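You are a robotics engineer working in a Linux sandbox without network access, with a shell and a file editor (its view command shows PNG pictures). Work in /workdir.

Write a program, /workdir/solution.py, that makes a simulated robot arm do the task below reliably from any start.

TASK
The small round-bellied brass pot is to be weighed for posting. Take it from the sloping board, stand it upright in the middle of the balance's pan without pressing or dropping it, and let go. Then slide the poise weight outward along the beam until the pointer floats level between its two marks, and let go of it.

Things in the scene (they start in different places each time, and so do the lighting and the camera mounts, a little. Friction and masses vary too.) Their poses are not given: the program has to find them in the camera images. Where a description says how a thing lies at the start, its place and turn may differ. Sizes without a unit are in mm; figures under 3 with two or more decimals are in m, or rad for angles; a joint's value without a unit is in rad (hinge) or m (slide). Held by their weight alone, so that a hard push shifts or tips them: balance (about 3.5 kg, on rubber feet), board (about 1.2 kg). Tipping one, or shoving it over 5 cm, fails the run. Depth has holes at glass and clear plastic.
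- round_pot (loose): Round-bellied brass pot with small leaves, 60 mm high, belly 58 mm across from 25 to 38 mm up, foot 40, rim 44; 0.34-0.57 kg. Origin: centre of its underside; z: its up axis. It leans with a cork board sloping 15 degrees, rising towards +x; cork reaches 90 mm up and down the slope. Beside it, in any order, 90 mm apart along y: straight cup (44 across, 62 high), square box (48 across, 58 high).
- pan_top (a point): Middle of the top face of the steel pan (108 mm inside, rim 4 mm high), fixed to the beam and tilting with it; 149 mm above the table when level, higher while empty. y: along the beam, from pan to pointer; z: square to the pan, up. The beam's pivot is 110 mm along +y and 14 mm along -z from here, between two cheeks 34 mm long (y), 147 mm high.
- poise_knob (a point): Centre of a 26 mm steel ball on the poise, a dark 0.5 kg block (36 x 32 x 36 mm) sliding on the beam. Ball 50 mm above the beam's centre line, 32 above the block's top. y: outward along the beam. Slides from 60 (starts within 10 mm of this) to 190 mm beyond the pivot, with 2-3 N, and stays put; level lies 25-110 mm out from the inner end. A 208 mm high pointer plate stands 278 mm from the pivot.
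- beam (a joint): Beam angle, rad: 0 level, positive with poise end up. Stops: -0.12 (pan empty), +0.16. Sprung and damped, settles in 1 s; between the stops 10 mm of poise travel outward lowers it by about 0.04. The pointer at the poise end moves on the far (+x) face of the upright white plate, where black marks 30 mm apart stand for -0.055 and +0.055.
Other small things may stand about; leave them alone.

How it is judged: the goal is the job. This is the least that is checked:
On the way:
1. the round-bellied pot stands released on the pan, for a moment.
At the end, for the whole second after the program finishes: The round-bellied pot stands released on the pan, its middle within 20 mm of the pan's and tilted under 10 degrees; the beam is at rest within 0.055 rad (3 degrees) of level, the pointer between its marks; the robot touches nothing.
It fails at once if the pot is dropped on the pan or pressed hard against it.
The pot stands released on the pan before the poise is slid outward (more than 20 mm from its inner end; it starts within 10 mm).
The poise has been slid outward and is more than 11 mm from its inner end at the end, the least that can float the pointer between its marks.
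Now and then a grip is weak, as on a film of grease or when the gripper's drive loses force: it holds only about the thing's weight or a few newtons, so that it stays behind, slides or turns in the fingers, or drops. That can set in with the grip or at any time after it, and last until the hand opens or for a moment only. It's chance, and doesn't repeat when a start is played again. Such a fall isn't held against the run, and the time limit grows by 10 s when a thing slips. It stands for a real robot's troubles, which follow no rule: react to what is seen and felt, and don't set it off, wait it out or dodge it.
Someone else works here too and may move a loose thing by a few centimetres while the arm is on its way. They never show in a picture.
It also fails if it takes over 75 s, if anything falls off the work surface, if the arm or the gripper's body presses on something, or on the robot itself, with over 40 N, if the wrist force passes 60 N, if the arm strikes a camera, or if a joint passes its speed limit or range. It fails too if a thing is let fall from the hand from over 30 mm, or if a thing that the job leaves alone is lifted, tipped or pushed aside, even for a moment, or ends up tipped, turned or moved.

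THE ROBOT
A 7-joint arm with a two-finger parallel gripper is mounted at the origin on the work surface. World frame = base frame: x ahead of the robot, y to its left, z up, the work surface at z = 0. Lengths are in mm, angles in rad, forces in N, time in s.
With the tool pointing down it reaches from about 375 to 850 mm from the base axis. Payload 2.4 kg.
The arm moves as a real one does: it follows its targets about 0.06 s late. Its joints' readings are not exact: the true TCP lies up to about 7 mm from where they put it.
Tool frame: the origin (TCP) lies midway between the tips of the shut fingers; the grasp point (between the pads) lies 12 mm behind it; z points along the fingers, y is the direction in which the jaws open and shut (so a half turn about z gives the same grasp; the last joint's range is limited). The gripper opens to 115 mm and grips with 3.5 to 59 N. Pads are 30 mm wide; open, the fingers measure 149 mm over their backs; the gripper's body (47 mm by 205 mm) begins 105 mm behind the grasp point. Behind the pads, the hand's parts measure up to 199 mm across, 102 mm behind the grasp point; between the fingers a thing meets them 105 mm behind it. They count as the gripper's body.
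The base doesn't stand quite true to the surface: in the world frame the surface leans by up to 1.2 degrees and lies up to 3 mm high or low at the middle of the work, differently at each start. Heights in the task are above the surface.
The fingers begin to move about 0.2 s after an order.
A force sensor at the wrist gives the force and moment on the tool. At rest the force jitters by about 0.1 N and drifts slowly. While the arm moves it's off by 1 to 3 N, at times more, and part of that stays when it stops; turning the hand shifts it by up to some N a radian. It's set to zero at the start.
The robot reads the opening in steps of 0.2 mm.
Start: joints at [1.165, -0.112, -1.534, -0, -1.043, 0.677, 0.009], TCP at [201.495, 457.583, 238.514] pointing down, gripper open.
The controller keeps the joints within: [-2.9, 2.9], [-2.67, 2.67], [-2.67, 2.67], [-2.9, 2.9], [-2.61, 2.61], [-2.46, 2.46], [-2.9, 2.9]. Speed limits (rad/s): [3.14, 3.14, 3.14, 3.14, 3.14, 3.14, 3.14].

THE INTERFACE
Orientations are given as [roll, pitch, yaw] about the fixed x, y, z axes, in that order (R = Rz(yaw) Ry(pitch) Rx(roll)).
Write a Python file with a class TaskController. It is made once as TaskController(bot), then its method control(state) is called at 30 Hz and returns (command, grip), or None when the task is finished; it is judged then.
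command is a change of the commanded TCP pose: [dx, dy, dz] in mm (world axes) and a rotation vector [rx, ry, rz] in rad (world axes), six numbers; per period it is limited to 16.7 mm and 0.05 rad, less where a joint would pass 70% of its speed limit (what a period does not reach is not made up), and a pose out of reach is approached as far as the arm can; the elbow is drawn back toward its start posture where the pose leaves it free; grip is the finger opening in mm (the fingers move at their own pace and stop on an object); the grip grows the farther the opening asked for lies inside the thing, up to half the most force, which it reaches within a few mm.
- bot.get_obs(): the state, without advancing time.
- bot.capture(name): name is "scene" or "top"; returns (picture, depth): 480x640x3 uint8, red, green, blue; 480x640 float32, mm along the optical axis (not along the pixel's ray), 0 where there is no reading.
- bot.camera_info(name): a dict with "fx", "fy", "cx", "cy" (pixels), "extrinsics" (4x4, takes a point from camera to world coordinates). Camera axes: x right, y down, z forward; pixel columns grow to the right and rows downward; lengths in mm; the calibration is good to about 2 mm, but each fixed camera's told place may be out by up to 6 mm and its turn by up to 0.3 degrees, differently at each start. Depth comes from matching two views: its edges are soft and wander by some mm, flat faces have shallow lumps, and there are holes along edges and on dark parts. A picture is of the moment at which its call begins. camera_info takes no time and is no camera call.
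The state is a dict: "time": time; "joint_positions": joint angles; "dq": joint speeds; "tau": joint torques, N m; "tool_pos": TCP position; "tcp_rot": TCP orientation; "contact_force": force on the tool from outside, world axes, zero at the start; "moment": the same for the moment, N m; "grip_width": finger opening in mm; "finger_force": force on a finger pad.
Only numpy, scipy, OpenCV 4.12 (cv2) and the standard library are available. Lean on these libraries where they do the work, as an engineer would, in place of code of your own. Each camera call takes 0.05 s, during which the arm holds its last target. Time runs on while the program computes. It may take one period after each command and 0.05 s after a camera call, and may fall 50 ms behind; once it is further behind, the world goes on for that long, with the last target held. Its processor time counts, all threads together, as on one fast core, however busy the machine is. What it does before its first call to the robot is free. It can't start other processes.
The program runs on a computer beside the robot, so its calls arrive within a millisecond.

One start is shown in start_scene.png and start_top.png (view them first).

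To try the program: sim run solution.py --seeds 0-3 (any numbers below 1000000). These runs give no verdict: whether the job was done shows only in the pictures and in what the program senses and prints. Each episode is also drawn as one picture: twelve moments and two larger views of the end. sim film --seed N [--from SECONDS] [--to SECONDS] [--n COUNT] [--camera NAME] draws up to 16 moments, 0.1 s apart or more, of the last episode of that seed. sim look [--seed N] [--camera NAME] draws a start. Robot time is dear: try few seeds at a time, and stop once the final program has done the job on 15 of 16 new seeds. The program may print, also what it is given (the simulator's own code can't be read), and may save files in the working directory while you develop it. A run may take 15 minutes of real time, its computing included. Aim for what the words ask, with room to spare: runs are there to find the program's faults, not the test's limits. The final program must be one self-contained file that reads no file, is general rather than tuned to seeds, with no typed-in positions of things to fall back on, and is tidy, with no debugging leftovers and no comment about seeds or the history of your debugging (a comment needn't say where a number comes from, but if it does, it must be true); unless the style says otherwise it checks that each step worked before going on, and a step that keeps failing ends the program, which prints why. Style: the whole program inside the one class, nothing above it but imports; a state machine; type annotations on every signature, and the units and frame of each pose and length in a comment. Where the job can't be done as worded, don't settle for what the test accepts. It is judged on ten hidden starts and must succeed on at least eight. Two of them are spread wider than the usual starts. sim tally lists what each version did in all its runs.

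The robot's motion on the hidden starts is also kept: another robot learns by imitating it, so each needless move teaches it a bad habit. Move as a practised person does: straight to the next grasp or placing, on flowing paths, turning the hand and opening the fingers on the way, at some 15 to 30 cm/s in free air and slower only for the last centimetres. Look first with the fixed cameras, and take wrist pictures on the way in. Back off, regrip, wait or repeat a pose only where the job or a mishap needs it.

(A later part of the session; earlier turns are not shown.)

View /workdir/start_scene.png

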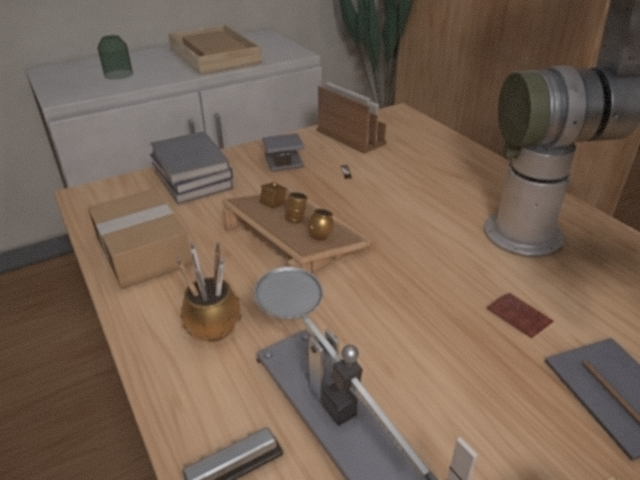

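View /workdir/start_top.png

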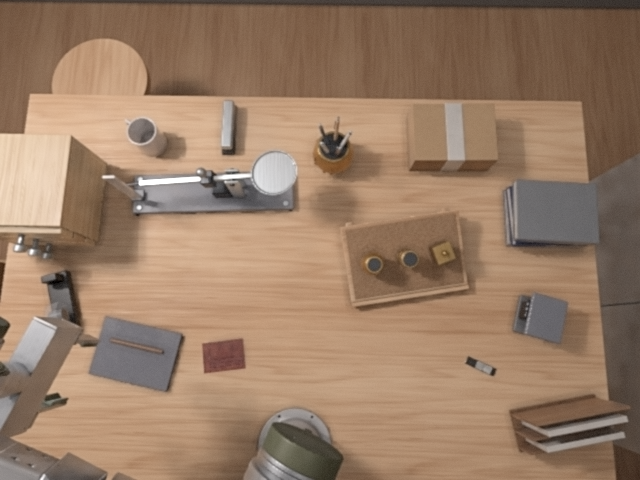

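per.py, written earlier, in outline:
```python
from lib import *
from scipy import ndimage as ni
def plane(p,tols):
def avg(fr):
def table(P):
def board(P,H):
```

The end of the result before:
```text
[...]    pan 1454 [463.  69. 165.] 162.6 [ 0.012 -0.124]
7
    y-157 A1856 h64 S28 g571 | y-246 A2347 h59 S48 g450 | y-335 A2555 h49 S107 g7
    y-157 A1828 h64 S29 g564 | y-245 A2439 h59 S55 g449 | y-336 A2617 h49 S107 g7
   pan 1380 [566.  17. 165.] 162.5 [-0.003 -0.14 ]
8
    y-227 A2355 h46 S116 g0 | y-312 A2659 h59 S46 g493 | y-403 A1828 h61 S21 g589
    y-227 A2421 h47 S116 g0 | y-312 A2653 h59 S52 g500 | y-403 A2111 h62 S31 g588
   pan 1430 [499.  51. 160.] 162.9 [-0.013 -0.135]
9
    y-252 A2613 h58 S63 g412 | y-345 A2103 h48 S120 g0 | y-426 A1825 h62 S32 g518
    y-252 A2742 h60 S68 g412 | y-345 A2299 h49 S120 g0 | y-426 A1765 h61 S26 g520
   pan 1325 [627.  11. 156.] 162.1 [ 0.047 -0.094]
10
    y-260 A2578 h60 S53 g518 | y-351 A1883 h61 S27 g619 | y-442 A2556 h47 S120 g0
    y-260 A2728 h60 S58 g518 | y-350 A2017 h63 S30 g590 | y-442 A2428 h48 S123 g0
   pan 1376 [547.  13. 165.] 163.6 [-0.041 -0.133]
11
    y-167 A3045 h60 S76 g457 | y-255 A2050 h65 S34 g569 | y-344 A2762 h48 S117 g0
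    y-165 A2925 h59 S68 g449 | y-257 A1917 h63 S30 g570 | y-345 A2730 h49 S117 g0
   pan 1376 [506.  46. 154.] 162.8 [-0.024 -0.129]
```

```bash
cd /workdir; cat > ex.py <<'E'
import sys; sys.path.insert(0,'/workdir')
from per import *
from scipy.spatial.transform import Rotation as Ro
def frame(z,y):
    z=z/np.linalg.norm(z); y=y-z*(y@z); y/=np.linalg.norm(y); return Ro.from_matrix(np.c_[np.cross(y,z),y,z])
class TaskController:
    def __init__(s,bot): s.bot=bot; s.g=s.run(); s.log=[]; s.pics={}; s.p=None; s.grip=115; s.tag=''
    def control(s,st):
        s.st=st
        if s.p is None: s.p=st['tool_pos'].copy(); s.R=Ro.from_euler('xyz',st['tcp_rot'])
        try: c=next(s.g)
        except StopIteration:
            pickle.dump((s.log,s.pics,s.info),open(f'/workdir/data/ex{s.info["id"]}.pkl','wb')); return None
        s.log.append(dict(st,cp=s.p.copy(),cr=s.R.as_rotvec(),tag=s.tag,g=s.grip)); return c,s.grip
    def snap(s,n): s.pics[n]=dict(st=s.st,top=s.bot.capture('top'),scene=s.bot.capture('scene'))
    def wait(s,T):
        for i in range(int(T*30)): yield np.zeros(6)
    def go(s,p,R,T,rv=None):
        p0=s.p.copy();R0=s.R; rv=(R*R0.inv()).as_rotvec() if rv is None else rv;N=int(T*30)
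        for i in range(1,N+1):
            u=i/N;u=u*u*(3-2*u); q=p0+(p-p0)*u; Q=Ro.from_rotvec(rv*u)*R0
            c=np.r_[q-s.p,(Q*s.R.inv()).as_rotvec()]; s.p=q;s.R=Q; yield c
    def run(s):
        s.snap('start'); it=s.bot.camera_info('top'); im,dep=s.pics['start']['top']
        P=cloud(dep,it); t=table(P); H=P[...,2]-P[...,:2]@t[:2]-t[2]
        c,m=board(P,H); n=np.r_[-c[:2],1]; n/=np.linalg.norm(n); cen=P[m].mean(0)
        h=(P[...,2]-P[...,:2]@c[:2]-c[2])*n[2]; l,K=ni.label((h>22)&(h<80)); best=[]
        for j in range(1,K+1):
            b=l==j
            if 150<b.sum()<900 and np.linalg.norm(P[b].mean(0)-cen)<170 and np.percentile(h[b],75)>54: best.append((b.sum(),j))
        b=(l==max(best)[1])&(h>50); pot=P[b].mean(0); pot=pot-n*h[b].mean()
        l,K=ni.label((H>148)&(H<178))
        for j in range(1,K+1):
            b=l==j
            if 1200<b.sum()<2600:
                b2=ni.binary_opening(ni.binary_fill_holes(b),iterations=8)&b
                if b2.sum()>800: pan=P[b2].mean(0)
        d=np.linalg.norm(P[...,:2]-pan[:2],axis=2); b=(d>150)&(d<195)&(H>180)&(H<205)&(P[...,1]>pan[1]+130); ball=P[b].mean(0)
        ey=ball-pan; ey[2]=0; ey/=np.linalg.norm(ey); ez=np.array([0,0,1.]); ex=np.cross(ey,ez)
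        piv=pan+ey*107.5-ez*27
        s.info=dict(id=int(pot[0]),pot=pot,pan=pan,ball=ball,n=n,t=t,c=c,top=it,scene=s.bot.camera_info('scene'),piv=piv,ey=ey); print(pot,pan,ball)
        yield from s.wait(.5)
        Rg=frame(-n,np.array([c[0],c[1],0])); g=pot+n*20
        s.tag='approach'; s.grip=90
        yield from s.go(g+n*140,Rg,4); yield from s.wait(.5); s.snap('h140')
        yield from s.go(g+n*60,Rg,1); yield from s.wait(.5); s.snap('h60')
        s.tag='down'; yield from s.go(g,Rg,1); yield from s.wait(.5); s.snap('h0')
        s.tag='close'; s.grip=40; yield from s.wait(1.5); s.snap('closed')
        s.tag='lift'; yield from s.go(g+n*30+ez*110,Rg,1.2); yield from s.wait(.5); s.snap('lift')
        Rp=frame(-ez,ex); s.tag='carry'
        yield from s.go(pan+ez*50,Rp,1.8); yield from s.wait(.7); s.snap('overpan')
        Rp=Ro.from_rotvec(ex*.13)*Rp; f0=s.st['contact_force'][2]
        s.tag='lower'; yield from s.go(pan+ez*35-ey*5,Rp,.8)
        for i in range(120):
            s.p=s.p-ez*.5; yield np.r_[0,0,-.5,0,0,0]
            if s.st['contact_force'][2]>f0+8: break
        s.tag='rest'; yield from s.wait(.7); s.snap('down')
        s.tag='open'; s.grip=85; yield from s.wait(1.2); s.snap('open')
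        s.tag='up'; yield from s.go(s.p+ez*110,frame(-ez,ex),1); s.grip=50
        B=lambda sl,a: piv+ey*(sl*np.cos(a)-50*np.sin(a))+ez*(sl*np.sin(a)+50*np.cos(a))
        s0=(ball-piv)@ey-6; Rb=frame(-ez,ey); print('s0',s0)
        yield from s.go(B(s0,.16)+ez*40,Rb,1.6); yield from s.wait(.4); s.snap('overball')
        s.tag='ball'; yield from s.go(B(s0,.16)-ez*10,Rb,1); s.grip=40; yield from s.wait(.6); s.snap('ball')
        for sl in (95,110,125,140,155,170):
            s.tag=f'push{sl}'; yield from s.go(B(sl+7,.03)-ez*10,Rb,.7); yield from s.go(s.p-ey*7,Rb,.4); yield from s.wait(1.2); s.snap(s.tag)
        yield from s.go(s.p+ez*50,Rb,.8); yield from s.wait(1); s.snap('end')
E
sim run ex.py --seeds 0; ls pics data
```

```text
seed 0: stopped at 41.98 s: the program stopped with an error, or used up its computing time (41.98 s, 0.21 s of it while the program computed)
  peaks (forces smoothed over 0.04 s; joint_speed as a share of its limit): {'wrist_N': 10.08, 'joint_speed': 0.39}
  printed:
    Traceback (most recent call last):
      File "/workdir/ex.py", line 11, in control
        try: c=next(s.g)
               ~~~~^^^^^
    StopIteration
    
    During handling of the above exception, another exception occurred:
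    
    Traceback (most recent call last):
      File "/workdir/ex.py", line 13, in control
        pickle.dump((s.log,s.pics,s.info),open(f'/workdir/data/ex{s.info["id"]}.pkl','wb')); return None
        ~~~~~~~~~~~^^^^^^^^^^^^^^^^^^^^^^^^^^^^^^^^^^^^^^^^^^^^^^^^^^^^^^^^^^^^^^^^^^^^^^^^
    OSError: [Errno 27] File too large
    [ 535.07678764 -209.74911975   49.28408218] [548.67928149  57.05311668 165.86849746] [567.3973067  225.46440366 191.4577089 ]
    s0 55.948299052663295
seed 0 drawn, picture: /workdir/pics/film_13_0.png
1 run
data:
c0.pkl
c1.pkl
c10.pkl
c11.pkl
c2.pkl
c3.pkl
c4.pkl
c5.pkl
c6.pkl
c7.pkl
c8.pkl
c9.pkl
ex535.pkl

pics:
film_13_0.png
```

View /workdir/pics/film_13_0.png

```bash
cd /workdir; ls -la data/ex535.pkl; df -h . | tail -1
```

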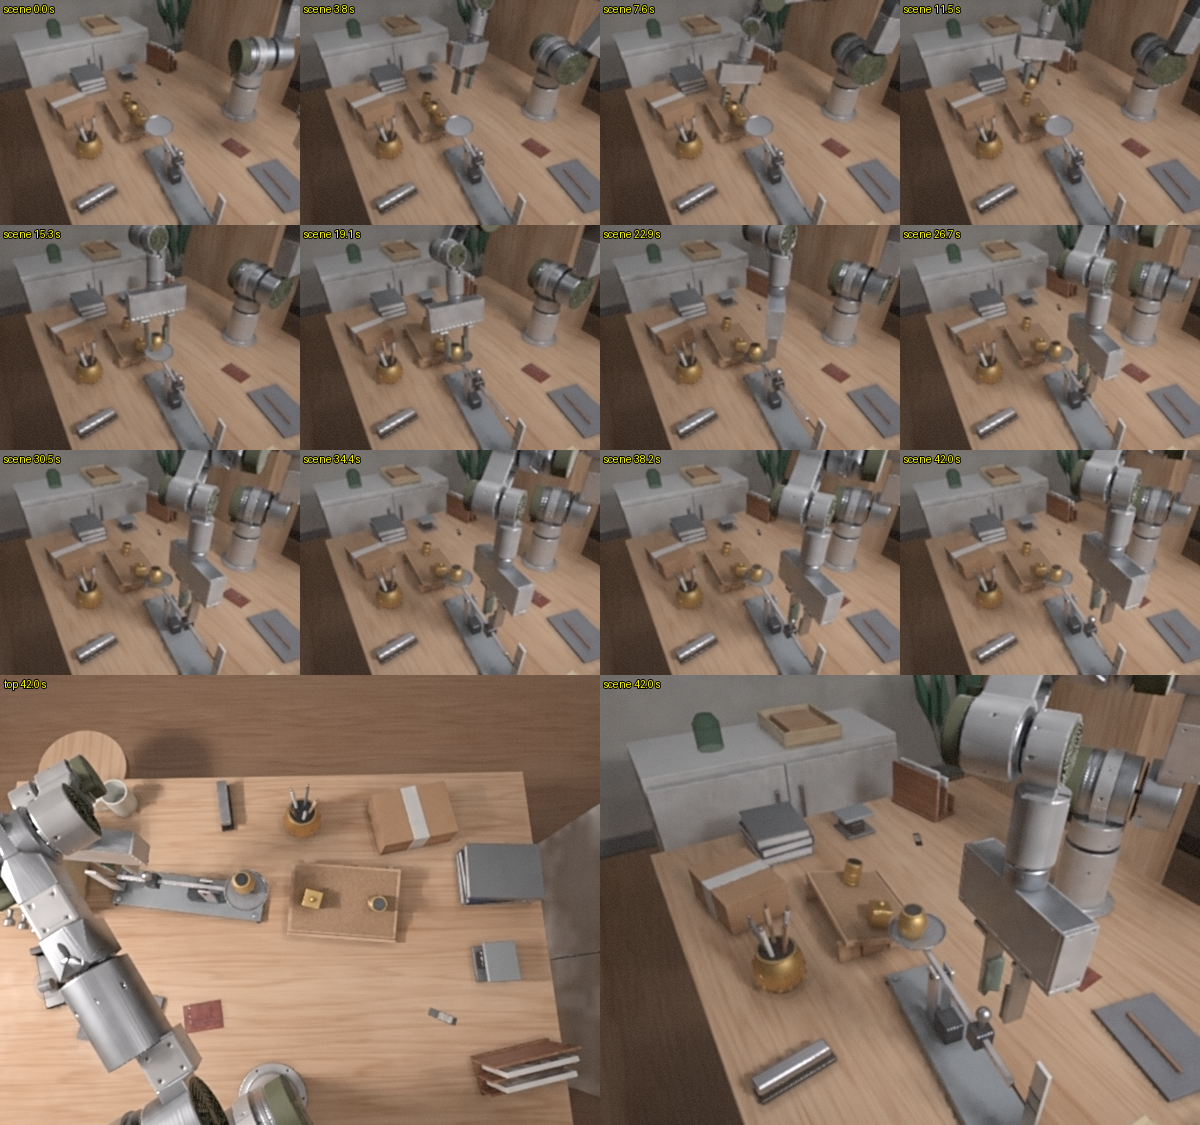

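```text
-rw-r--r-- 1 agent agent 67108864 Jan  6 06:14 data/ex535.pkl
/dev/vda        252G  2.1G   80G   3% /
```

```bash
cd /workdir; cat > rec.py <<'E'
import pickle,numpy as np
u=pickle._Unpickler(open('data/ex535.pkl','rb'))
try: u.load()
except Exception as e: print(e)
items=[x for st in u.metastack+[u.stack] for x in st]
log=[x for x in items if isinstance(x,list)][0]
pics={}
for a,b in zip(items,items[1:]):
    if isinstance(a,str) and isinstance(b,dict) and 'scene' in b: pics[a]=b
print(len(log),list(pics)); pickle.dump((log,pics),open('data/ex0.pkl','wb'))
from scipy.spatial.transform import Rotation as Ro
np.set_printoptions(suppress=True,linewidth=200,precision=1)
for i,s in enumerate(log):
    if i%8==0 or (s['tag'] in('lower','close') and i%2==0) or i<8:
        print(f"{s['time']:.2f} {s['tag']:8s}",s['tool_pos'],s['tool_pos']-s['cp'],np.degrees((Ro.from_euler('xyz',s['tcp_rot'])*Ro.from_rotvec(s['cr']).inv()).magnitude()).round(1),'F',s['contact_force'],'w %.1f f %.1f'%(s['grip_width'],s['finger_force']),'q7 %.1f'%s['joint_positions'][6], (s['moment']*1000).round())
E
python3 rec.py
```

```text

1199 ['start', 'h140', 'h60', 'h0', 'closed', 'lift', 'overpan', 'down', 'open', 'overball', 'ball', 'push95', 'push110', 'push125', 'push140']
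0.00          [198.6 452.5 230. ] [0. 0. 0.] 0.0 F [0. 0. 0.] w 115.3 f 0.0 q7 0.0 [-2. -1. -3.]
0.34          [198.6 452.5 230.1] [-0.   0.1  0.1] 0.0 F [-0.5 -0.   0.2] w 115.3 f 0.0 q7 0.0 [ 3. 18. -6.]
0.38          [198.5 452.5 230. ] [-0.1 -0.  -0.1] 0.0 F [-0.6  0.   0.3] w 115.3 f 0.0 q7 0.0 [-9. 21. -3.]
0.41          [198.4 452.1 229.5] [-0.2 -0.3 -0.5] 0.1 F [-0.7 -0.5 -0.4] w 115.3 f 0.0 q7 0.0 [-25.  19.  -9.]
0.44          [198.3 451.9 229.3] [-0.3 -0.5 -0.7] 0.1 F [-0.5 -0.6 -1. ] w 115.3 f 0.0 q7 0.0 [-44.  23.   4.]
0.47          [198.3 452.1 229.4] [-0.2 -0.4 -0.6] 0.1 F [-0.2 -0.5 -1.2] w 115.3 f 0.0 q7 0.0 [-28.  21.  -4.]
0.51          [198.5 452.3 229.8] [-0.1 -0.1 -0.2] 0.0 F [-0.4  0.  -0.6] w 115.3 f 0.0 q7 0.0 [-3. 19.  1.]
0.54          [198.5 452.5 230. ] [-0.  0. -0.] 0.0 F [-0.3 -0.  -0.3] w 115.2 f 0.0 q7 0.0 [ 7.  6. -2.]
0.57          [198.5 452.3 229.8] [-0.1 -0.1 -0.2] 0.0 F [-0.4  0.2 -0.8] w 115.0 f 0.0 q7 0.0 [ 1. 19. -2.]
0.84 approach [198.3 452.1 229.5] [-0.5  0.2 -0.5] 0.2 F [-0.2 -0.1 -0.9] w 115.0 f 0.0 q7 0.0 [-14.  23.  -2.]
1.11 approach [202.9 450.7 235.3] [-1.5 11.2  5.7] 1.6 F [ 0.   1.  -0.2] w 107.3 f 0.0 q7 0.0 [52. 14.  6.]
1.38 approach [214.4 427.8 237.1] [-2.1 15.5  8.7] 2.6 F [ 0.   1.1 -1.3] w 90.2 f 0.0 q7 0.1 [-22.  32.   1.]
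1.64 approach [231.3 391.8 236.4] [-2.9 18.9  9.5] 3.5 F [1.3 0.  1.2] w 90.1 f 0.0 q7 0.2 [-60.  12.   8.]
1.91 approach [252.4 345.2 235.1] [-3.9 21.7 10.1] 4.2 F [ 1.9 -0.9 -0. ] w 90.1 f 0.0 q7 0.3 [-99.  25.   5.]
2.17 approach [276.7 290.3 233.3] [-5.2 23.9 10.6] 4.8 F [ 1.  -1.2 -0.1] w 90.1 f 0.0 q7 0.4 [-152.   19.   18.]
2.44 approach [303.6 229.4 231.2] [-6.1 25.3 11. ] 5.2 F [ 2.8 -1.2 -1.1] w 90.1 f 0.0 q7 0.4 [-207.   26.   15.]
2.71 approach [332.2 164.7 228.9] [-6.7 25.8 11.3] 5.3 F [ 2.9 -2.5 -1. ] w 90.1 f 0.0 q7 0.5 [-260.   57.   11.]
2.98 approach [359.4  98.1 225.7] [-9.  25.1 10.7] 5.3 F [ 3.4 -4.8  0.3] w 90.1 f 0.0 q7 0.6 [-299.  114.   16.]
3.24 approach [386.2  33.4 222.1] [-10.8  24.4   9.6] 5.1 F [ 3.2 -6.3  0.3] w 90.1 f 0.0 q7 0.6 [-335.  174.   22.]
3.51 approach [412.7 -27.6 218.5] [-11.1  23.5   8.4] 4.7 F [ 3.1 -6.2 -0.9] w 90.1 f 0.0 q7 0.7 [-331.  199.   13.]
3.77 approach [437.4 -82.9 216. ] [-10.5  21.7   8.1] 4.1 F [ 1.9 -8.1  0.6] w 90.1 f 0.0 q7 0.8 [-336.  238.    6.]
4.04 approach [ 459.2 -130.2  214. ] [-8.7 19.1  7.8] 3.4 F [ 0.9 -8.1  0.6] w 90.1 f 0.0 q7 1.0 [-325.  285.    1.]
4.31 approach [ 477.9 -166.5  212.8] [-5.  16.3  7.9] 2.4 F [ 0.6 -8.2 -0.5] w 90.1 f 0.0 q7 1.1 [-322.  299.   -2.]
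4.58 approach [ 490.7 -192.   212.4] [-1.2 11.   8.3] 1.5 F [ 0.2 -8.3 -0.5] w 90.1 f 0.0 q7 1.1 [-316.  316.  -13.]
4.84 approach [ 496.4 -202.3  212. ] [2.4 5.4 8.1] 1.0 F [-0.1 -8.4 -0.1] w 90.1 f 0.0 q7 1.2 [-312.  330.   -8.]
5.11 approach [ 496.8 -202.4  212.4] [2.8 5.3 8.5] 1.0 F [-0.6 -8.3 -0.3] w 90.1 f 0.0 q7 1.2 [-285.  354.    1.]
5.47 approach [ 496.9 -202.7  212.6] [ 2.3  5.  10.8] 1.1 F [-0.6 -8.4 -0.1] w 90.1 f 0.0 q7 1.2 [-298.  363.    1.]
5.74 approach [ 501.5 -205.3  201. ] [ 1.2  2.7 20.6] 1.2 F [ 0.1 -8.8  1.2] w 90.1 f 0.0 q7 1.2 [-293.  333.   -4.]
6.01 approach [ 508.1 -203.9  168.4] [-0.2  4.5 18.2] 1.0 F [-0.  -7.6  0.3] w 90.1 f 0.0 q7 1.2 [-272.  338.   -2.]
6.28 approach [ 515.1 -203.4  141.5] [ 1.1  5.3 12.7] 1.0 F [-0.7 -8.2 -0.4] w 90.1 f 0.0 q7 1.2 [-278.  343.    5.]
6.54 approach [ 517.5 -203.6  134.9] [3.  5.1 8.3] 1.0 F [-0.4 -8.6  0.3] w 90.1 f 0.0 q7 1.2 [-292.  323.    2.]
6.81 approach [ 517.4 -203.6  134.6] [2.9 5.2 8. ] 1.0 F [-0.3 -8.3 -0.3] w 90.1 f 0.0 q7 1.2 [-275.  355.   12.]
7.17 down     [ 518.7 -204.2  134.8] [ 2.5  4.6 14.2] 1.1 F [-0.7 -8.   0.6] w 90.1 f 0.0 q7 1.2 [-294.  343.   -2.]
7.44 down     [ 522.3 -204.   116.8] [ 0.9  5.1 16.3] 1.1 F [-0.6 -7.6 -0.4] w 90.1 f 0.0 q7 1.2 [-281.  352.   10.]
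7.71 down     [ 528.  -204.3   93.3] [ 0.8  5.1 14.5] 1.1 F [-0.4 -7.6 -0.4] w 90.1 f 0.0 q7 1.2 [-280.  341.    2.]
7.97 down     [ 531.9 -204.6   77.7] [2.  4.9 9. ] 1.1 F [-0.5 -8.4 -0.5] w 90.1 f 0.0 q7 1.2 [-295.  343.    6.]
8.24 down     [ 532.4 -204.7   76.6] [2.5 4.8 8. ] 1.1 F [-0.6 -8.2 -0. ] w 90.1 f 0.0 q7 1.2 [-278.  372.    9.]
8.51 close    [ 532.7 -204.8   76.8] [2.7 4.7 8.1] 1.1 F [-0.3 -7.9  0. ] w 90.1 f 0.0 q7 1.2 [-277.  345.    3.]
8.68 close    [ 532.7 -204.4   76.7] [2.8 5.1 8.1] 1.0 F [-0.4 -8.3 -0.3] w 90.1 f 0.0 q7 1.2 [-283.  353.    8.]
8.74 close    [ 532.9 -204.5   76.9] [2.9 5.  8.2] 1.1 F [-0.1 -8.4  0.1] w 90.1 f 0.0 q7 1.2 [-293.  328.    1.]
8.81 close    [ 532.8 -204.4   76.7] [2.8 5.1 8.1] 1.0 F [-0.2 -8.2 -0.2] w 90.1 f 0.0 q7 1.2 [-282.  345.   15.]
8.88 close    [ 532.6 -204.4   76.7] [2.7 5.1 8.1] 1.0 F [-0.4 -8.5  0.4] w 85.9 f 1.6 q7 1.2 [-315.  784.  -41.]
8.94 close    [ 530.3 -203.7   75.6] [0.4 5.7 7. ] 1.0 F [-6.9 -8.3  2.5] w 78.6 f 2.2 q7 1.2 [-244. 1673.  -50.]
9.01 close    [ 530.5 -203.7   75.7] [0.6 5.8 7.1] 1.0 F [-5.9 -7.9  2.1] w 70.5 f 2.0 q7 1.2 [-195. 1489.  -36.]
9.07 close    [ 531.9 -204.1   76.3] [1.9 5.4 7.6] 1.0 F [-2.4 -8.5  0.2] w 62.3 f 1.2 q7 1.2 [-254.  878.  -24.]
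9.14 close    [ 531.3 -204.    76. ] [1.3 5.5 7.4] 1.0 F [-3.2 -7.9 -0.5] w 57.0 f 29.5 q7 1.2 [-163. 1068.   10.]
9.21 close    [ 531.3 -204.    76. ] [1.3 5.5 7.4] 1.0 F [-4.  -8.1  1.2] w 56.9 f 29.4 q7 1.2 [-220. 1110.  -19.]
9.28 close    [ 531.3 -204.    76. ] [1.3 5.5 7.4] 1.0 F [-3.9 -8.   1.4] w 56.9 f 29.4 q7 1.2 [-249. 1136.  -30.]
9.34 close    [ 531.3 -203.9   76. ] [1.3 5.6 7.4] 1.0 F [-3.9 -8.2  1.3] w 56.9 f 29.4 q7 1.2 [-300. 1159.  -42.]
9.41 close    [ 531.3 -203.9   76. ] [1.3 5.5 7.4] 1.0 F [-4.1 -8.3  1.4] w 56.9 f 29.4 q7 1.2 [-325. 1189.  -52.]
9.47 close    [ 531.3 -204.    76. ] [1.3 5.5 7.4] 1.0 F [-4.  -8.5  1.3] w 56.9 f 29.4 q7 1.2 [-357. 1198.  -52.]
9.54 close    [ 531.3 -203.9   76. ] [1.3 5.6 7.4] 1.0 F [-4.1 -8.6  1.3] w 56.9 f 29.4 q7 1.2 [-387. 1208.  -62.]
9.61 close    [ 531.3 -203.9   76. ] [1.4 5.6 7.4] 1.0 F [-4.1 -8.7  1.3] w 56.9 f 29.4 q7 1.2 [-406. 1216.  -60.]
9.68 close    [ 531.3 -204.    76. ] [1.3 5.5 7.4] 1.0 F [-4.3 -8.9  1.3] w 56.9 f 29.4 q7 1.2 [-420. 1227.  -68.]
9.74 close    [ 531.3 -203.9   76. ] [1.3 5.6 7.4] 1.0 F [-4.5 -8.9  1.3] w 56.9 f 29.5 q7 1.2 [-440. 1239.  -73.]
9.81 close    [ 531.3 -203.9   76. ] [1.4 5.6 7.4] 1.0 F [-4.4 -9.1  1.4] w 56.9 f 29.5 q7 1.2 [-450. 1246.  -79.]
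9.88 close    [ 531.3 -203.9   76. ] [1.3 5.6 7.4] 1.0 F [-4.4 -9.   1.3] w 56.9 f 29.5 q7 1.2 [-467. 1259.  -77.]
9.94 close    [ 531.3 -203.9   76. ] [1.4 5.6 7.4] 1.0 F [-4.3 -9.1  1.3] w 56.9 f 29.5 q7 1.2 [-482. 1265.  -88.]
10.01 close    [ 531.3 -203.9   76. ] [1.4 5.6 7.4] 1.0 F [-4.6 -9.1  1.5] w 56.9 f 29.5 q7 1.2 [-486. 1301.  -92.]
10.07 close    [ 531.5 -203.9   76.1] [1.6 5.6 7.5] 1.0 F [-4.  -8.6  0.4] w 56.9 f 29.5 q7 1.2 [-385. 1228.  -76.]
10.31 lift     [ 532.4 -203.7   76.4] [2.7 5.8 3. ] 1.0 F [-0.9 -8.5 -4.8] w 56.9 f 29.4 q7 1.2 [-211.  833.   -6.]
10.57 lift     [ 532.1 -202.6   98.3] [ 4.2  6.8 -6.3] 0.9 F [-0.3 -8.5 -5.6] w 56.9 f 29.4 q7 1.2 [-190.  718.    6.]
10.84 lift     [ 530.5 -202.2  143.3] [ 5.   7.  -6.3] 1.0 F [-0.5 -8.7 -6.5] w 56.9 f 29.4 q7 1.2 [-171.  704.    7.]
11.11 lift     [ 527.8 -203.1  187.7] [ 4.5  6.  -2.4] 1.0 F [-0.3 -9.  -5.7] w 56.9 f 29.4 q7 1.2 [-206.  676.    3.]
11.38 lift     [ 525.9 -204.1  214.8] [3.6 5.  7.2] 1.1 F [-0.3 -8.6 -4.7] w 56.9 f 29.4 q7 1.2 [-196.  669.    7.]
11.64 lift     [ 524.9 -203.8  216.3] [2.7 5.3 8.7] 1.0 F [-0.4 -8.3 -4.7] w 56.9 f 29.4 q7 1.2 [-189.  696.    8.]
11.91 carry    [ 525.  -203.9  216.4] [2.7 4.9 8.8] 1.0 F [ 0.1 -8.4 -5.2] w 56.9 f 29.4 q7 1.2 [-214.  645.   -3.]
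12.28 carry    [ 525.  -196.8  216.5] [ 0.8 -7.4  8.3] 1.3 F [-0.9 -7.9 -6. ] w 56.9 f 29.4 q7 1.2 [-239.  729.   -6.]
12.54 carry    [ 530.2 -159.3  220.1] [  1.8 -12.7  10.5] 1.6 F [-0.4 -7.8 -5. ] w 56.9 f 29.4 q7 1.3 [-243.  611.    4.]
12.81 carry    [ 536.  -106.1  221.7] [  2.  -15.3  10.5] 1.7 F [-0.9 -8.1 -5.5] w 56.9 f 29.4 q7 1.5 [-217.  484.   30.]
13.07 carry    [542.5 -46.8 223.3] [  2.7 -14.4  10.3] 1.7 F [ 0.5 -7.9 -5.6] w 56.9 f 29.4 q7 1.6 [-194.  326.   47.]
13.34 carry    [547.2   8.1 224.3] [  2.3 -10.1   9.7] 1.4 F [ 0.3 -8.  -5.6] w 56.9 f 29.4 q7 1.7 [-160.  184.   67.]
13.61 carry    [550.7  46.4 224.7] [ 2.7 -4.2  9.1] 1.2 F [-0.4 -7.4 -6.1] w 56.9 f 29.4 q7 1.8 [-135.   49.   72.]
13.88 carry    [551.9  61.9 224.2] [3.2 4.9 8.3] 1.1 F [-0.5 -7.4 -5.6] w 56.9 f 29.4 q7 1.8 [-120.   33.   73.]
14.14 carry    [551.7  61.8 224.3] [3.  4.7 8.5] 1.1 F [-0.4 -8.1 -6. ] w 56.9 f 29.4 q7 1.8 [-237.   24.   78.]
14.41 carry    [551.6  62.2 224.4] [2.9 5.2 8.5] 1.0 F [-0.5 -8.1 -5.7] w 56.9 f 29.4 q7 1.8 [-199.   48.   75.]
14.64 lower    [551.6  62.1 224.3] [2.9 5.2 8.7] 1.2 F [-0.6 -8.6 -6. ] w 56.9 f 29.4 q7 1.8 [-241.   50.   80.]
14.71 lower    [551.5  62.5 224.3] [2.9 5.8 9.5] 1.5 F [-0.6 -9.1 -5.9] w 56.9 f 29.4 q7 1.8 [-345.   45.   63.]
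14.78 lower    [551.3  64.5 224.2] [ 2.7  8.3 10.7] 1.8 F [-0.4 -7.1 -5.2] w 56.9 f 29.4 q7 1.8 [-72.  51.  75.]
14.84 lower    [551.7  64.8 223.5] [ 3.1  9.1 11.5] 2.0 F [-0.8 -7.2 -5.7] w 56.9 f 29.4 q7 1.8 [-142.   49.   79.]
14.91 lower    [552.1  63.2 221.5] [ 3.7  8.  11.3] 2.2 F [-0.4 -8.8 -6.3] w 56.9 f 29.4 q7 1.8 [-336.  -40.   73.]
14.97 lower    [551.4  61.9 219.4] [ 3.   7.4 11. ] 2.3 F [-1.  -7.8 -6.1] w 56.9 f 29.4 q7 1.8 [-322.   82.   79.]
15.04 lower    [551.   60.7 217.4] [ 2.6  6.7 10.9] 2.3 F [-1.3 -8.3 -6. ] w 56.9 f 29.4 q7 1.8 [-373.   91.   71.]
15.11 lower    [551.1  59.4 215.6] [ 2.8  6.1 10.8] 2.3 F [-0.8 -7.9 -5.7] w 56.9 f 29.4 q7 1.8 [-426.   62.   67.]
15.18 lower    [551.2  58.4 213.9] [ 2.9  5.5 10.7] 2.1 F [-0.5 -8.  -5.9] w 56.9 f 29.4 q7 1.7 [-458.   70.   77.]
15.24 lower    [551.   57.5 212.2] [ 2.8  5.1 10.2] 1.9 F [-0.1 -7.9 -6.5] w 56.9 f 29.4 q7 1.7 [-504.   72.   68.]
15.31 lower    [550.8  56.9 210.7] [2.7 4.7 9.6] 1.7 F [-0.9 -8.5 -6.7] w 56.9 f 29.4 q7 1.7 [-537.   72.   74.]
15.38 lower    [550.8  56.4 209.6] [2.6 4.4 8.8] 1.3 F [-0.4 -8.7 -6.5] w 56.9 f 29.4 q7 1.7 [-567.   85.   78.]
15.44 lower    [550.8  56.2 209.1] [2.6 4.2 9.2] 1.1 F [-0.6 -8.6 -6.6] w 56.9 f 29.4 q7 1.7 [-588.   95.   70.]
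15.51 lower    [551.1  56.6 208.9] [ 3.   4.5 10. ] 1.0 F [-0.7 -8.5 -6.2] w 56.9 f 29.4 q7 1.7 [-575.   97.   71.]
15.57 lower    [551.5  57.  208.3] [ 3.4  4.9 10.4] 1.0 F [-0.3 -8.1 -5.9] w 56.9 f 29.4 q7 1.7 [-482.   39.   68.]
15.64 lower    [551.4  56.6 207.2] [ 3.3  4.5 10.3] 1.0 F [ 0.2 -8.8 -6.5] w 56.9 f 29.4 q7 1.7 [-607.   59.   63.]
15.71 lower    [551.1  57.  206.3] [ 2.9  4.9 10.4] 1.0 F [-0.1 -7.6 -6. ] w 56.9 f 29.4 q7 1.7 [-489.   98.   73.]
15.78 lower    [551.2  56.8 205.4] [ 3.1  4.7 10.5] 1.0 F [-0.3 -7.9 -6.5] w 56.9 f 29.4 q7 1.7 [-544.   82.   60.]
15.84 lower    [551.4  56.7 204.6] [ 3.3  4.7 10.7] 1.0 F [-0.5 -8.1 -6.4] w 56.9 f 29.4 q7 1.7 [-560.   75.   72.]
15.91 lower    [551.4  56.9 203.8] [ 3.2  4.9 10.9] 1.0 F [-0.6 -7.4 -6.5] w 56.9 f 29.4 q7 1.7 [-496.   97.   69.]
15.97 lower    [551.3  56.7 202.9] [ 3.2  4.6 11. ] 1.0 F [-0.6 -7.9 -6.4] w 56.9 f 29.4 q7 1.7 [-568.   88.   63.]
16.04 lower    [551.4  56.9 202.1] [ 3.3  4.8 11.2] 1.0 F [-0.3 -8.2 -6.2] w 56.9 f 29.4 q7 1.7 [-529.   78.   73.]
16.11 lower    [551.4  56.8 201.2] [ 3.3  4.8 11.4] 1.0 F [-0.6 -8.  -6.1] w 56.9 f 29.4 q7 1.7 [-536.   96.   70.]
16.18 lower    [551.5  56.8 200.4] [ 3.4  4.7 11.5] 1.0 F [-0.6 -8.3 -6. ] w 56.9 f 29.4 q7 1.7 [-566.   95.   67.]
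16.24 lower    [551.6  56.9 199.2] [ 3.5  4.8 11.3] 1.0 F [-0.3 -8.1 -6. ] w 56.9 f 29.4 q7 1.7 [-510.   67.   73.]
16.31 lower    [551.4  56.8 197.6] [ 3.2  4.7 10.7] 1.0 F [-0.7 -8.7 -6.2] w 56.9 f 29.4 q7 1.7 [-557.   85.   70.]
16.38 lower    [551.1  56.8 196.2] [ 3.   4.7 10.3] 1.0 F [-1.  -8.5 -6.4] w 56.9 f 29.4 q7 1.7 [-535.   98.   74.]
16.44 lower    [551.1  56.9 195. ] [ 3.   4.8 10.1] 1.0 F [-0.9 -8.3 -6.1] w 56.9 f 29.4 q7 1.7 [-531.   90.   72.]
16.51 lower    [551.2  56.8 194. ] [ 3.1  4.7 10.1] 1.0 F [-0.2 -7.9 -5.8] w 56.9 f 29.4 q7 1.7 [-548.   77.   61.]
16.57 lower    [551.3  56.8 193. ] [ 3.2  4.8 10.1] 1.0 F [-0.5 -8.1 -5.8] w 56.9 f 29.4 q7 1.7 [-545.   73.   72.]
16.64 lower    [551.3  56.8 191.9] [ 3.1  4.7 10. ] 1.0 F [-0.6 -7.9 -5.6] w 56.9 f 29.4 q7 1.7 [-554.   85.   60.]
16.71 lower    [551.3  56.8 190.8] [ 3.1  4.7 10. ] 1.0 F [-0.6 -7.8 -5.6] w 56.9 f 29.4 q7 1.7 [-549.   84.   75.]
16.77 lower    [551.2  56.8 189.8] [3.1 4.7 9.9] 1.0 F [-0.7 -8.2 -5.5] w 56.9 f 29.4 q7 1.7 [-573.   74.   67.]
16.84 lower    [551.2  57.  188.8] [3.1 4.9 9.9] 1.0 F [-0.1 -8.1 -5.3] w 56.9 f 29.4 q7 1.7 [-557.   73.   68.]
16.91 lower    [551.2  57.2 187.8] [3.1 5.1 9.9] 1.0 F [-0.1 -8.4 -5.3] w 56.9 f 29.4 q7 1.7 [-571.   72.   73.]
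16.98 lower    [551.2  57.2 186.8] [3.  5.1 9.9] 1.0 F [-0.7 -8.5 -5.3] w 56.9 f 29.4 q7 1.7 [-593.   79.   77.]
17.04 lower    [551.2  57.3 185.8] [3.  5.2 9.9] 1.0 F [-0.6 -8.6 -4.5] w 56.9 f 29.4 q7 1.7 [-572.   81.   76.]
17.11 lower    [551.1  57.3 184.8] [3.  5.3 9.9] 1.0 F [-0.5 -8.2 -4.3] w 56.9 f 29.4 q7 1.7 [-597.   90.   65.]
17.18 lower    [551.1  57.4 183.8] [3.  5.3 9.9] 1.0 F [-0.6 -8.3 -4.8] w 56.9 f 29.4 q7 1.7 [-591.   88.   73.]
17.24 lower    [551.1  57.4 182.8] [3.  5.3 9.9] 1.0 F [-0.6 -8.6 -4.8] w 56.9 f 29.4 q7 1.7 [-602.   87.   67.]
17.31 lower    [551.1  57.4 181.8] [3.  5.3 9.9] 1.0 F [-0.9 -8.5 -4.9] w 56.9 f 29.4 q7 1.7 [-611.   95.   71.]
17.38 lower    [551.1  57.4 180.8] [3.  5.3 9.9] 1.0 F [-0.5 -8.7 -5. ] w 56.9 f 29.4 q7 1.7 [-612.   91.   75.]
17.44 lower    [551.1  57.4 179.8] [3.  5.3 9.9] 1.0 F [-0.7 -8.9 -5. ] w 56.9 f 29.4 q7 1.7 [-626.   95.   78.]
17.51 lower    [551.1  57.3 178.8] [3.  5.3 9.9] 1.0 F [-0.7 -8.9 -5. ] w 56.9 f 29.5 q7 1.7 [-648.  105.   72.]
17.57 lower    [551.1  57.3 177.8] [3.  5.3 9.9] 1.0 F [-0.9 -8.4 -5. ] w 56.9 f 29.5 q7 1.7 [-648.  104.   79.]
17.64 lower    [551.1  57.3 176.8] [3.  5.2 9.9] 1.0 F [-0.5 -8.4 -4.9] w 56.9 f 29.5 q7 1.7 [-651.  106.   73.]
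17.71 lower    [551.1  57.3 175.8] [2.9 5.2 9.9] 1.0 F [-1.2 -8.5 -4.4] w 56.9 f 29.5 q7 1.7 [-654.  116.   69.]
17.77 lower    [551.1  57.3 174.8] [2.9 5.2 9.9] 1.0 F [-0.9 -8.3 -4.3] w 56.9 f 29.5 q7 1.7 [-655.  124.   71.]
17.84 lower    [551.1  57.3 173.8] [2.9 5.2 9.9] 1.0 F [-0.7 -8.2 -4. ] w 56.9 f 29.5 q7 1.7 [-655.  127.   70.]
17.91 lower    [551.   57.3 172.8] [2.9 5.2 9.9] 1.0 F [-0.7 -8.3 -4.3] w 56.9 f 29.5 q7 1.7 [-676.  130.   65.]
17.98 lower    [551.   57.3 171.8] [2.9 5.2 9.9] 1.0 F [-0.9 -8.4 -3.6] w 56.9 f 29.5 q7 1.7 [-686.  142.   76.]
18.04 lower    [551.   57.3 170.7] [2.9 5.2 9.9] 1.0 F [-0.5 -8.6 -3.6] w 56.9 f 29.5 q7 1.7 [-676.  141.   66.]
18.11 lower    [551.   57.3 169.7] [2.9 5.2 9.9] 1.0 F [-0.8 -8.6 -3.8] w 56.9 f 29.5 q7 1.7 [-686.  156.   61.]
18.18 lower    [551.1  57.3 168.8] [2.9 5.2 9.9] 1.0 F [-0.7 -8.8 -4. ] w 56.9 f 29.5 q7 1.7 [-695.  140.   66.]
18.24 lower    [551.2  57.3 167.8] [ 3.1  5.2 10. ] 1.0 F [-1.3 -9.3 -3.7] w 56.9 f 29.5 q7 1.7 [-710.  133.   65.]
18.31 lower    [551.3  57.2 166.9] [ 3.2  5.1 10. ] 1.0 F [-0.7 -9.3 -2.9] w 56.9 f 29.5 q7 1.7 [-717.  124.   73.]
18.38 lower    [551.4  57.2 165.9] [ 3.2  5.1 10.1] 1.0 F [-0.7 -9.2 -2.3] w 56.9 f 29.4 q7 1.7 [-726.  108.   63.]
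18.44 lower    [551.4  57.2 165. ] [ 3.2  5.1 10.1] 1.0 F [-0.9 -9.3 -2.2] w 56.9 f 29.4 q7 1.7 [-750.  116.   73.]
18.51 lower    [551.4  57.1 164. ] [ 3.3  5.  10.1] 1.0 F [-0.8 -9.5 -2. ] w 56.9 f 29.4 q7 1.7 [-759.  112.   68.]
18.57 lower    [551.4  57.1 163. ] [ 3.3  5.  10.1] 1.0 F [-0.8 -9.5 -1.5] w 56.9 f 29.5 q7 1.7 [-771.  103.   68.]
18.64 lower    [551.4  57.1 162. ] [ 3.2  5.  10.1] 1.0 F [-1.  -9.5 -1.6] w 56.9 f 29.5 q7 1.7 [-783.  115.   73.]
18.71 lower    [551.4  56.9 161. ] [ 3.2  4.9 10.2] 1.0 F [ -1.1 -10.7   2.1] w 56.9 f 29.5 q7 1.7 [-979.  164.   75.]
18.77 rest     [551.4  56.9 161. ] [ 3.3  4.8 10.6] 1.0 F [ -2.4 -10.9   5.8] w 56.9 f 29.5 q7 1.7 [-906.  449.   93.]
19.04 rest     [551.4  56.9 160.9] [ 3.3  4.8 10.5] 1.0 F [ -3.  -11.1   8.7] w 57.0 f 29.5 q7 1.7 [-840.  643.  109.]
19.31 rest     [551.4  56.9 160.9] [ 3.3  4.8 10.5] 1.0 F [ -2.9 -11.    8.7] w 57.0 f 29.5 q7 1.7 [-841.  638.  109.]
19.68 open     [551.4  56.9 160.9] [ 3.3  4.8 10.6] 1.0 F [ -2.9 -11.1   8.7] w 57.0 f 29.5 q7 1.7 [-842.  636.  108.]
19.94 open     [551.4  57.6 158.6] [3.3 5.5 8.2] 1.0 F [-1.  -8.4 -1. ] w 72.4 f 0.0 q7 1.7 [-457.  110.   75.]
20.21 open     [551.8  57.7 158.8] [3.6 5.7 8.4] 1.0 F [-0.2 -7.9 -0.7] w 84.9 f 0.0 q7 1.7 [-426.   30.   65.]
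20.48 open     [551.5  57.7 158.6] [3.4 5.6 8.3] 1.0 F [-0.4 -8.2 -0.9] w 84.9 f 0.0 q7 1.7 [-451.   57.   74.]
20.74 open     [551.6  57.5 158.6] [3.5 5.4 8.3] 1.0 F [-0.5 -8.2 -1.1] w 84.9 f 0.0 q7 1.7 [-445.   45.   64.]
21.11 up       [548.1  57.  161.9] [-0.   4.9 -7.8] 0.7 F [-0.4 -8.1 -2. ] w 84.9 f 0.0 q7 1.7 [-455.  147.   81.]
21.38 up       [551.2  57.5 203.4] [ 3.1  5.4 -7.5] 0.1 F [-0.9 -8.  -0.7] w 84.9 f 0.0 q7 1.7 [-380.   39.   69.]
21.64 up       [552.1  58.  248.6] [ 4.   5.9 -0.3] 0.3 F [-0.2 -7.  -0.3] w 84.9 f 0.0 q7 1.8 [-303.   43.   73.]
21.91 up       [551.7  57.8 270.4] [ 3.5  4.9 10.2] 1.0 F [-0.4 -8.2  0.6] w 84.9 f 0.0 q7 1.8 [-283.   43.   66.]
22.18 up       [550.2  66.2 267. ] [ 0.1 -3.7  9.2] 4.7 F [ 0.  -8.5 -0.7] w 77.3 f 0.0 q7 1.7 [-333.   17.   71.]
22.44 up       [551.2  94.  262.3] [-2.5 -8.3  9.2] 7.1 F [ 0.4 -7.4 -0.5] w 50.8 f 0.0 q7 1.5 [-300.   -9.   76.]
22.71 up       [555.  131.2 256.5] [ -3.1 -10.2   9.2] 7.8 F [ 2.6 -6.7  0.1] w 50.1 f 0.0 q7 1.2 [-249.  -51.   74.]
22.98 up       [560.4 168.7 250.5] [-1.7 -9.6  8.6] 6.9 F [ 1.2 -5.2 -1.3] w 50.1 f 0.0 q7 0.9 [-187.  -70.   58.]
23.24 up       [565.1 199.3 245.7] [ 0.1 -4.8  7.5] 4.2 F [ 2.5 -4.1 -0.1] w 50.1 f 0.0 q7 0.6 [-135.  -66.   48.]
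23.51 up       [566.7 213.5 243.4] [1.  2.6 6.3] 0.9 F [ 3.  -2.7 -0.6] w 50.1 f 0.0 q7 0.5 [-112.  -68.   52.]
23.77 up       [568.  215.2 244.3] [2.2 4.3 7.2] 0.9 F [ 3.  -3.7 -0.2] w 50.1 f 0.0 q7 0.5 [-157.  -59.   40.]
24.14 ball     [568.6 216.  244.5] [ 2.9  5.1 12.6] 1.0 F [ 3.2 -3.7 -0.6] w 50.1 f 0.0 q7 0.5 [-162.  -65.   45.]
24.41 ball     [568.6 216.  230.6] [ 2.8  5.1 15.9] 1.0 F [ 2.7 -3.8 -0.4] w 50.1 f 0.0 q7 0.5 [-168.  -34.   45.]
24.68 ball     [568.8 216.3 212. ] [ 3.   5.4 16.1] 1.2 F [ 2.6 -3.3  0.1] w 50.1 f 0.0 q7 0.5 [-154.  -40.   30.]
24.94 ball     [568.3 216.1 196.7] [2.5 5.2 9.6] 1.0 F [ 3.2 -3.3 -0.9] w 50.1 f 0.0 q7 0.5 [-150.  -64.   47.]
25.21 ball     [568.6 216.2 195.6] [2.8 5.3 8.4] 1.0 F [ 3.3 -3.7 -0.3] w 48.5 f 0.0 q7 0.5 [-149.  -59.   43.]
25.48 ball     [568.5 216.2 195.5] [2.8 5.3 8.4] 1.0 F [ 3.2 -3.4 -0.5] w 40.0 f 0.0 q7 0.5 [-152.  -54.   38.]
25.84 push95   [568.5 217.4 193.8] [ 1.6 -3.9  7.7] 1.0 F [ 2.9 -5.2  0.1] w 40.0 f 0.0 q7 0.5 [-279.  -37.   39.]
26.11 push95   [572.3 244.9 191.6] [ 2.2 -5.1  8.3] 1.1 F [ 4.2 -7.3  1.6] w 40.0 f 1.5 q7 0.5 [-893. -175.   53.]
26.38 push95   [575.  269.2 189.6] [3.4 5.6 7.7] 1.1 F [ 5.3 -6.1  0.1] w 40.0 f 1.1 q7 0.6 [-673. -518.   79.]
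26.64 push95   [574.  269.3 189.8] [ 3.  11.4  7.9] 1.0 F [ 3.  -2.8 -0.6] w 40.0 f 0.0 q7 0.6 [-92. -69.  41.]
26.91 push95   [573.6 263.5 190.7] [2.7 6.7 8.8] 1.0 F [ 3.1 -3.5 -0.5] w 40.0 f 0.0 q7 0.6 [-154.  -65.   37.]
27.18 push95   [573.6 262.6 190.4] [2.7 5.8 8.5] 1.0 F [ 3.3 -3.5 -0.4] w 40.0 f 0.0 q7 0.6 [-143.  -79.   40.]
27.44 push95   [573.7 262.2 190.4] [2.8 5.4 8.5] 1.0 F [ 3.2 -3.4 -0.3] w 40.0 f 0.0 q7 0.6 [-149.  -66.   44.]
27.71 push95   [573.8 262.  190.4] [2.9 5.2 8.5] 1.0 F [ 3.1 -3.4 -0.2] w 40.0 f 0.0 q7 0.6 [-150.  -64.   50.]
27.98 push110  [573.8 261.9 190.4] [2.9 5.  8.5] 1.0 F [ 3.  -3.3 -0.4] w 40.0 f 0.0 q7 0.6 [-145.  -56.   46.]
28.34 push110  [574.1 262.8 190.6] [ 2.3 -2.6  8.6] 1.1 F [ 3.5 -3.8 -0.8] w 40.0 f 1.1 q7 0.6 [-462.   35.   28.]
28.61 push110  [575.9 276.2 190.2] [ 2.8 -0.3  7.9] 1.1 F [ 4.2 -6.2 -2.7] w 40.0 f 1.3 q7 0.6 [-710. -281.   58.]
28.88 push110  [576.4 283.3 190.7] [3.2 6.5 8.3] 1.1 F [ 2.7 -4.7 -1.4] w 40.0 f 0.4 q7 0.6 [-356.  -95.   51.]
29.14 push110  [575.9 280.9 191.3] [3.4 9.3 8.9] 1.1 F [ 3.7 -4.  -0.1] w 40.0 f 0.0 q7 0.6 [-172.  -64.   39.]
29.41 push110  [575.5 277.6 191. ] [3.  5.9 8.6] 1.0 F [ 3.1 -3.8 -0.2] w 40.0 f 0.0 q7 0.6 [-154.  -69.   45.]
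29.68 push110  [575.6 276.8 190.9] [3.  5.2 8.6] 1.0 F [ 3.1 -3.5 -0.6] w 40.0 f 0.0 q7 0.6 [-148.  -60.   41.]
29.94 push110  [575.5 276.7 190.9] [3.  5.1 8.5] 1.0 F [ 3.2 -3.4 -0.6] w 40.0 f 0.0 q7 0.6 [-147.  -72.   41.]
30.21 push110  [575.4 276.9 190.8] [2.9 5.2 8.5] 1.0 F [ 3.1 -3.6 -0.4] w 40.0 f 0.0 q7 0.6 [-141.  -67.   36.]
30.57 push125  [575.4 276.9 190.8] [2.6 3.1 8.4] 1.0 F [ 3.2 -3.6 -0.4] w 40.0 f 0.0 q7 0.6 [-150.  -76.   38.]
30.84 push125  [576.2 283.2 191.5] [ 2.2 -1.8  8.9] 1.1 F [ 3.1 -3.6 -0.2] w 40.0 f 0.0 q7 0.6 [-165.  -40.   36.]
31.11 push125  [577.8 296.  190.5] [2.9 2.6 7.7] 1.0 F [ 4.5 -6.  -1.9] w 40.0 f 1.2 q7 0.6 [-691. -424.   74.]
31.38 push125  [577.8 298.8 191. ] [3.3 9.6 8.2] 1.0 F [ 3.6 -4.8 -1.5] w 40.0 f 0.6 q7 0.6 [-415. -164.   53.]
31.64 push125  [576.9 293.9 191.8] [2.7 7.3 9. ] 1.0 F [ 2.9 -3.7 -0.1] w 40.0 f 0.0 q7 0.6 [-187.  -56.   40.]
31.91 push125  [577.  292.4 191.3] [2.8 5.8 8.5] 1.0 F [ 3.4 -3.7 -0.3] w 40.0 f 0.0 q7 0.6 [-158.  -75.   36.]
32.17 push125  [577.  291.9 191.3] [2.8 5.4 8.5] 1.0 F [ 3.2 -3.6 -0.2] w 40.0 f 0.0 q7 0.6 [-156.  -62.   45.]
32.44 push125  [577.  291.9 191.3] [2.8 5.3 8.5] 1.0 F [ 3.3 -3.5 -0.2] w 40.0 f 0.0 q7 0.6 [-152.  -71.   49.]
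32.71 push125  [577.  291.9 191.3] [2.8 5.3 8.5] 1.0 F [ 3.3 -3.4 -0.3] w 40.0 f 0.0 q7 0.6 [-158.  -66.   49.]
33.08 push140  [577.  291.9 191.3] [ 2.2 -0.3  8.4] 1.0 F [ 3.5 -3.5 -0.2] w 40.0 f 0.0 q7 0.6 [-158.  -72.   39.]
33.34 push140  [578.3 302.8 191.5] [ 2.1 -1.3  8.3] 1.0 F [ 4.2 -6.6 -1.1] w 40.0 f 1.1 q7 0.6 [-794. -254.   67.]
33.61 push140  [579.2 313.4 191.3] [2.7 5.5 8.1] 1.0 F [ 3.4 -3.9 -0.4] w 40.0 f 0.2 q7 0.6 [-255.  -25.   42.]
33.88 push140  [578.9 312.8 191.5] [ 3.  10.9  8.2] 1.0 F [ 3.2 -3.5 -0. ] w 40.0 f 0.0 q7 0.6 [-118.  -35.   38.]
34.14 push140  [578.9 307.8 192. ] [3.  6.3 8.7] 1.1 F [ 3.3 -3.7 -0.2] w 40.0 f 0.0 q7 0.6 [-142.  -62.   41.]
34.41 push140  [578.9 306.7 191.8] [3.  5.3 8.5] 1.0 F [ 3.4 -3.6 -0.4] w 40.0 f 0.0 q7 0.6 [-161.  -68.   42.]
34.67 push140  [578.8 306.6 191.8] [3.  5.1 8.5] 1.0 F [ 3.3 -3.5 -0.1] w 40.0 f 0.0 q7 0.6 [-148.  -64.   39.]
34.94 push140  [578.8 306.6 191.8] [3.  5.1 8.5] 1.0 F [ 3.4 -3.6 -0.3] w 40.0 f 0.0 q7 0.6 [-160.  -69.   43.]
35.31 push155  [578.8 306.5 191.7] [2.9 4.5 8.5] 1.0 F [ 3.1 -3.5 -0.1] w 40.0 f 0.0 q7 0.6 [-151.  -66.   38.]
35.58 push155  [579.8 309.  192.4] [ 2.9 -2.6  8.9] 1.1 F [ 4.  -4.5 -0.1] w 40.0 f 0.0 q7 0.6 [-196.  -96.   38.]
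35.84 push155  [580.9 324.1 191.8] [2.7 2.  8.1] 1.0 F [ 3.2 -2.5 -0.6] w 40.0 f 0.0 q7 0.6 [-103.  -71.   44.]
36.11 push155  [581.1 328.5 192. ] [3.1 7.8 8.3] 1.0 F [ 3.1 -3.9  0. ] w 40.0 f 0.0 q7 0.6 [-178.  -49.   34.]
36.38 push155  [580.5 324.6 192.2] [3.  8.2 8.4] 1.0 F [ 2.8 -3.4 -0. ] w 40.0 f 0.1 q7 0.6 [-89. -46.  43.]
36.64 push155  [580.4 322.2 192.2] [2.9 5.8 8.5] 1.0 F [ 3.1 -3.6 -0.4] w 40.0 f 0.0 q7 0.6 [-145.  -63.   36.]
36.91 push155  [580.4 321.7 192.2] [2.9 5.3 8.5] 1.0 F [ 3.2 -3.3 -0.1] w 40.0 f 0.1 q7 0.6 [-127.  -52.   42.]
37.17 push155  [580.4 321.6 192.2] [2.9 5.2 8.5] 1.0 F [ 3.1 -3.3 -0. ] w 40.0 f 0.1 q7 0.6 [-122.  -65.   35.]
37.44 push155  [580.4 321.6 192.2] [2.9 5.2 8.5] 1.0 F [ 3.1 -3.4  0. ] w 40.0 f 0.1 q7 0.6 [-123.  -66.   38.]
37.81 push170  [580.4 321.6 192.2] [2.6 2.1 8.4] 1.0 F [ 3.  -3.5  0. ] w 40.0 f 0.1 q7 0.6 [-128.  -59.   29.]
38.08 push170  [581.6 329.5 192.8] [ 2.4 -1.6  8.8] 1.0 F [ 2.9 -3.4  0.5] w 40.0 f 0.2 q7 0.6 [-224.  -27.   38.]
38.34 push170  [582.6 342.4 192.2] [2.6 4.1 8. ] 1.0 F [ 3.4 -3.5  0.2] w 40.0 f 0.1 q7 0.7 [-145.  -68.   48.]
38.61 push170  [582.7 343.4 192.3] [ 3.3 10.3  8.1] 1.0 F [ 3.3 -3.1 -0.2] w 40.0 f 0.1 q7 0.7 [-111.  -94.   39.]
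38.88 push170  [582.2 338.  193. ] [3.  6.7 8.9] 1.1 F [ 3.1 -3.2  0.2] w 40.0 f 0.2 q7 0.6 [-74. -48.  38.]
39.14 push170  [582.1 336.7 192.6] [3.  5.4 8.5] 1.0 F [ 3.1 -2.7  0.1] w 40.0 f 0.2 q7 0.6 [-70. -55.  31.]
39.41 push170  [582.1 336.4 192.7] [3.  5.1 8.5] 1.0 F [ 3.1 -2.9  0.1] w 40.0 f 0.2 q7 0.6 [-58. -55.  38.]
39.67 push170  [582.1 336.4 192.7] [3.  5.1 8.5] 1.0 F [ 3.2 -2.8  0.2] w 40.0 f 0.2 q7 0.6 [-53. -71.  34.]
39.94 push170  [582.1 336.4 192.6] [3.  5.1 8.5] 1.0 F [ 3.2 -2.7  0.1] w 40.0 f 0.2 q7 0.6 [-46. -74.  41.]
40.31 push170  [580.2 335.2 194.3] [ 1.1  3.9 -2.8] 0.8 F [ 2.9 -3.  -1.9] w 40.0 f 0.0 q7 0.6 [-163.  -33.   41.]
40.58 push170  [582.4 336.4 222.1] [3.2 5.2 0.9] 1.1 F [ 3.4 -3.3 -0.1] w 40.0 f 0.0 q7 0.6 [-132.  -70.   40.]
40.84 push170  [582.6 336.5 241.6] [3.4 5.2 7.4] 1.1 F [ 2.8 -3.6  0.4] w 40.0 f 0.0 q7 0.6 [-158.  -63.   35.]
41.11 push170  [582.2 336.3 243. ] [3.  5.  8.9] 1.1 F [ 3.1 -3.7 -0.2] w 40.0 f 0.0 q7 0.6 [-153.  -68.   42.]
41.38 push170  [582.1 336.3 243.2] [3.  5.  9.1] 1.0 F [ 3.3 -3.5 -0.2] w 40.0 f 0.0 q7 0.6 [-149.  -78.   48.]
41.64 push170  [581.8 336.1 243. ] [2.7 4.8 8.9] 1.0 F [ 3.1 -3.5 -0.2] w 40.0 f 0.0 q7 0.6 [-138.  -64.   33.]
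```

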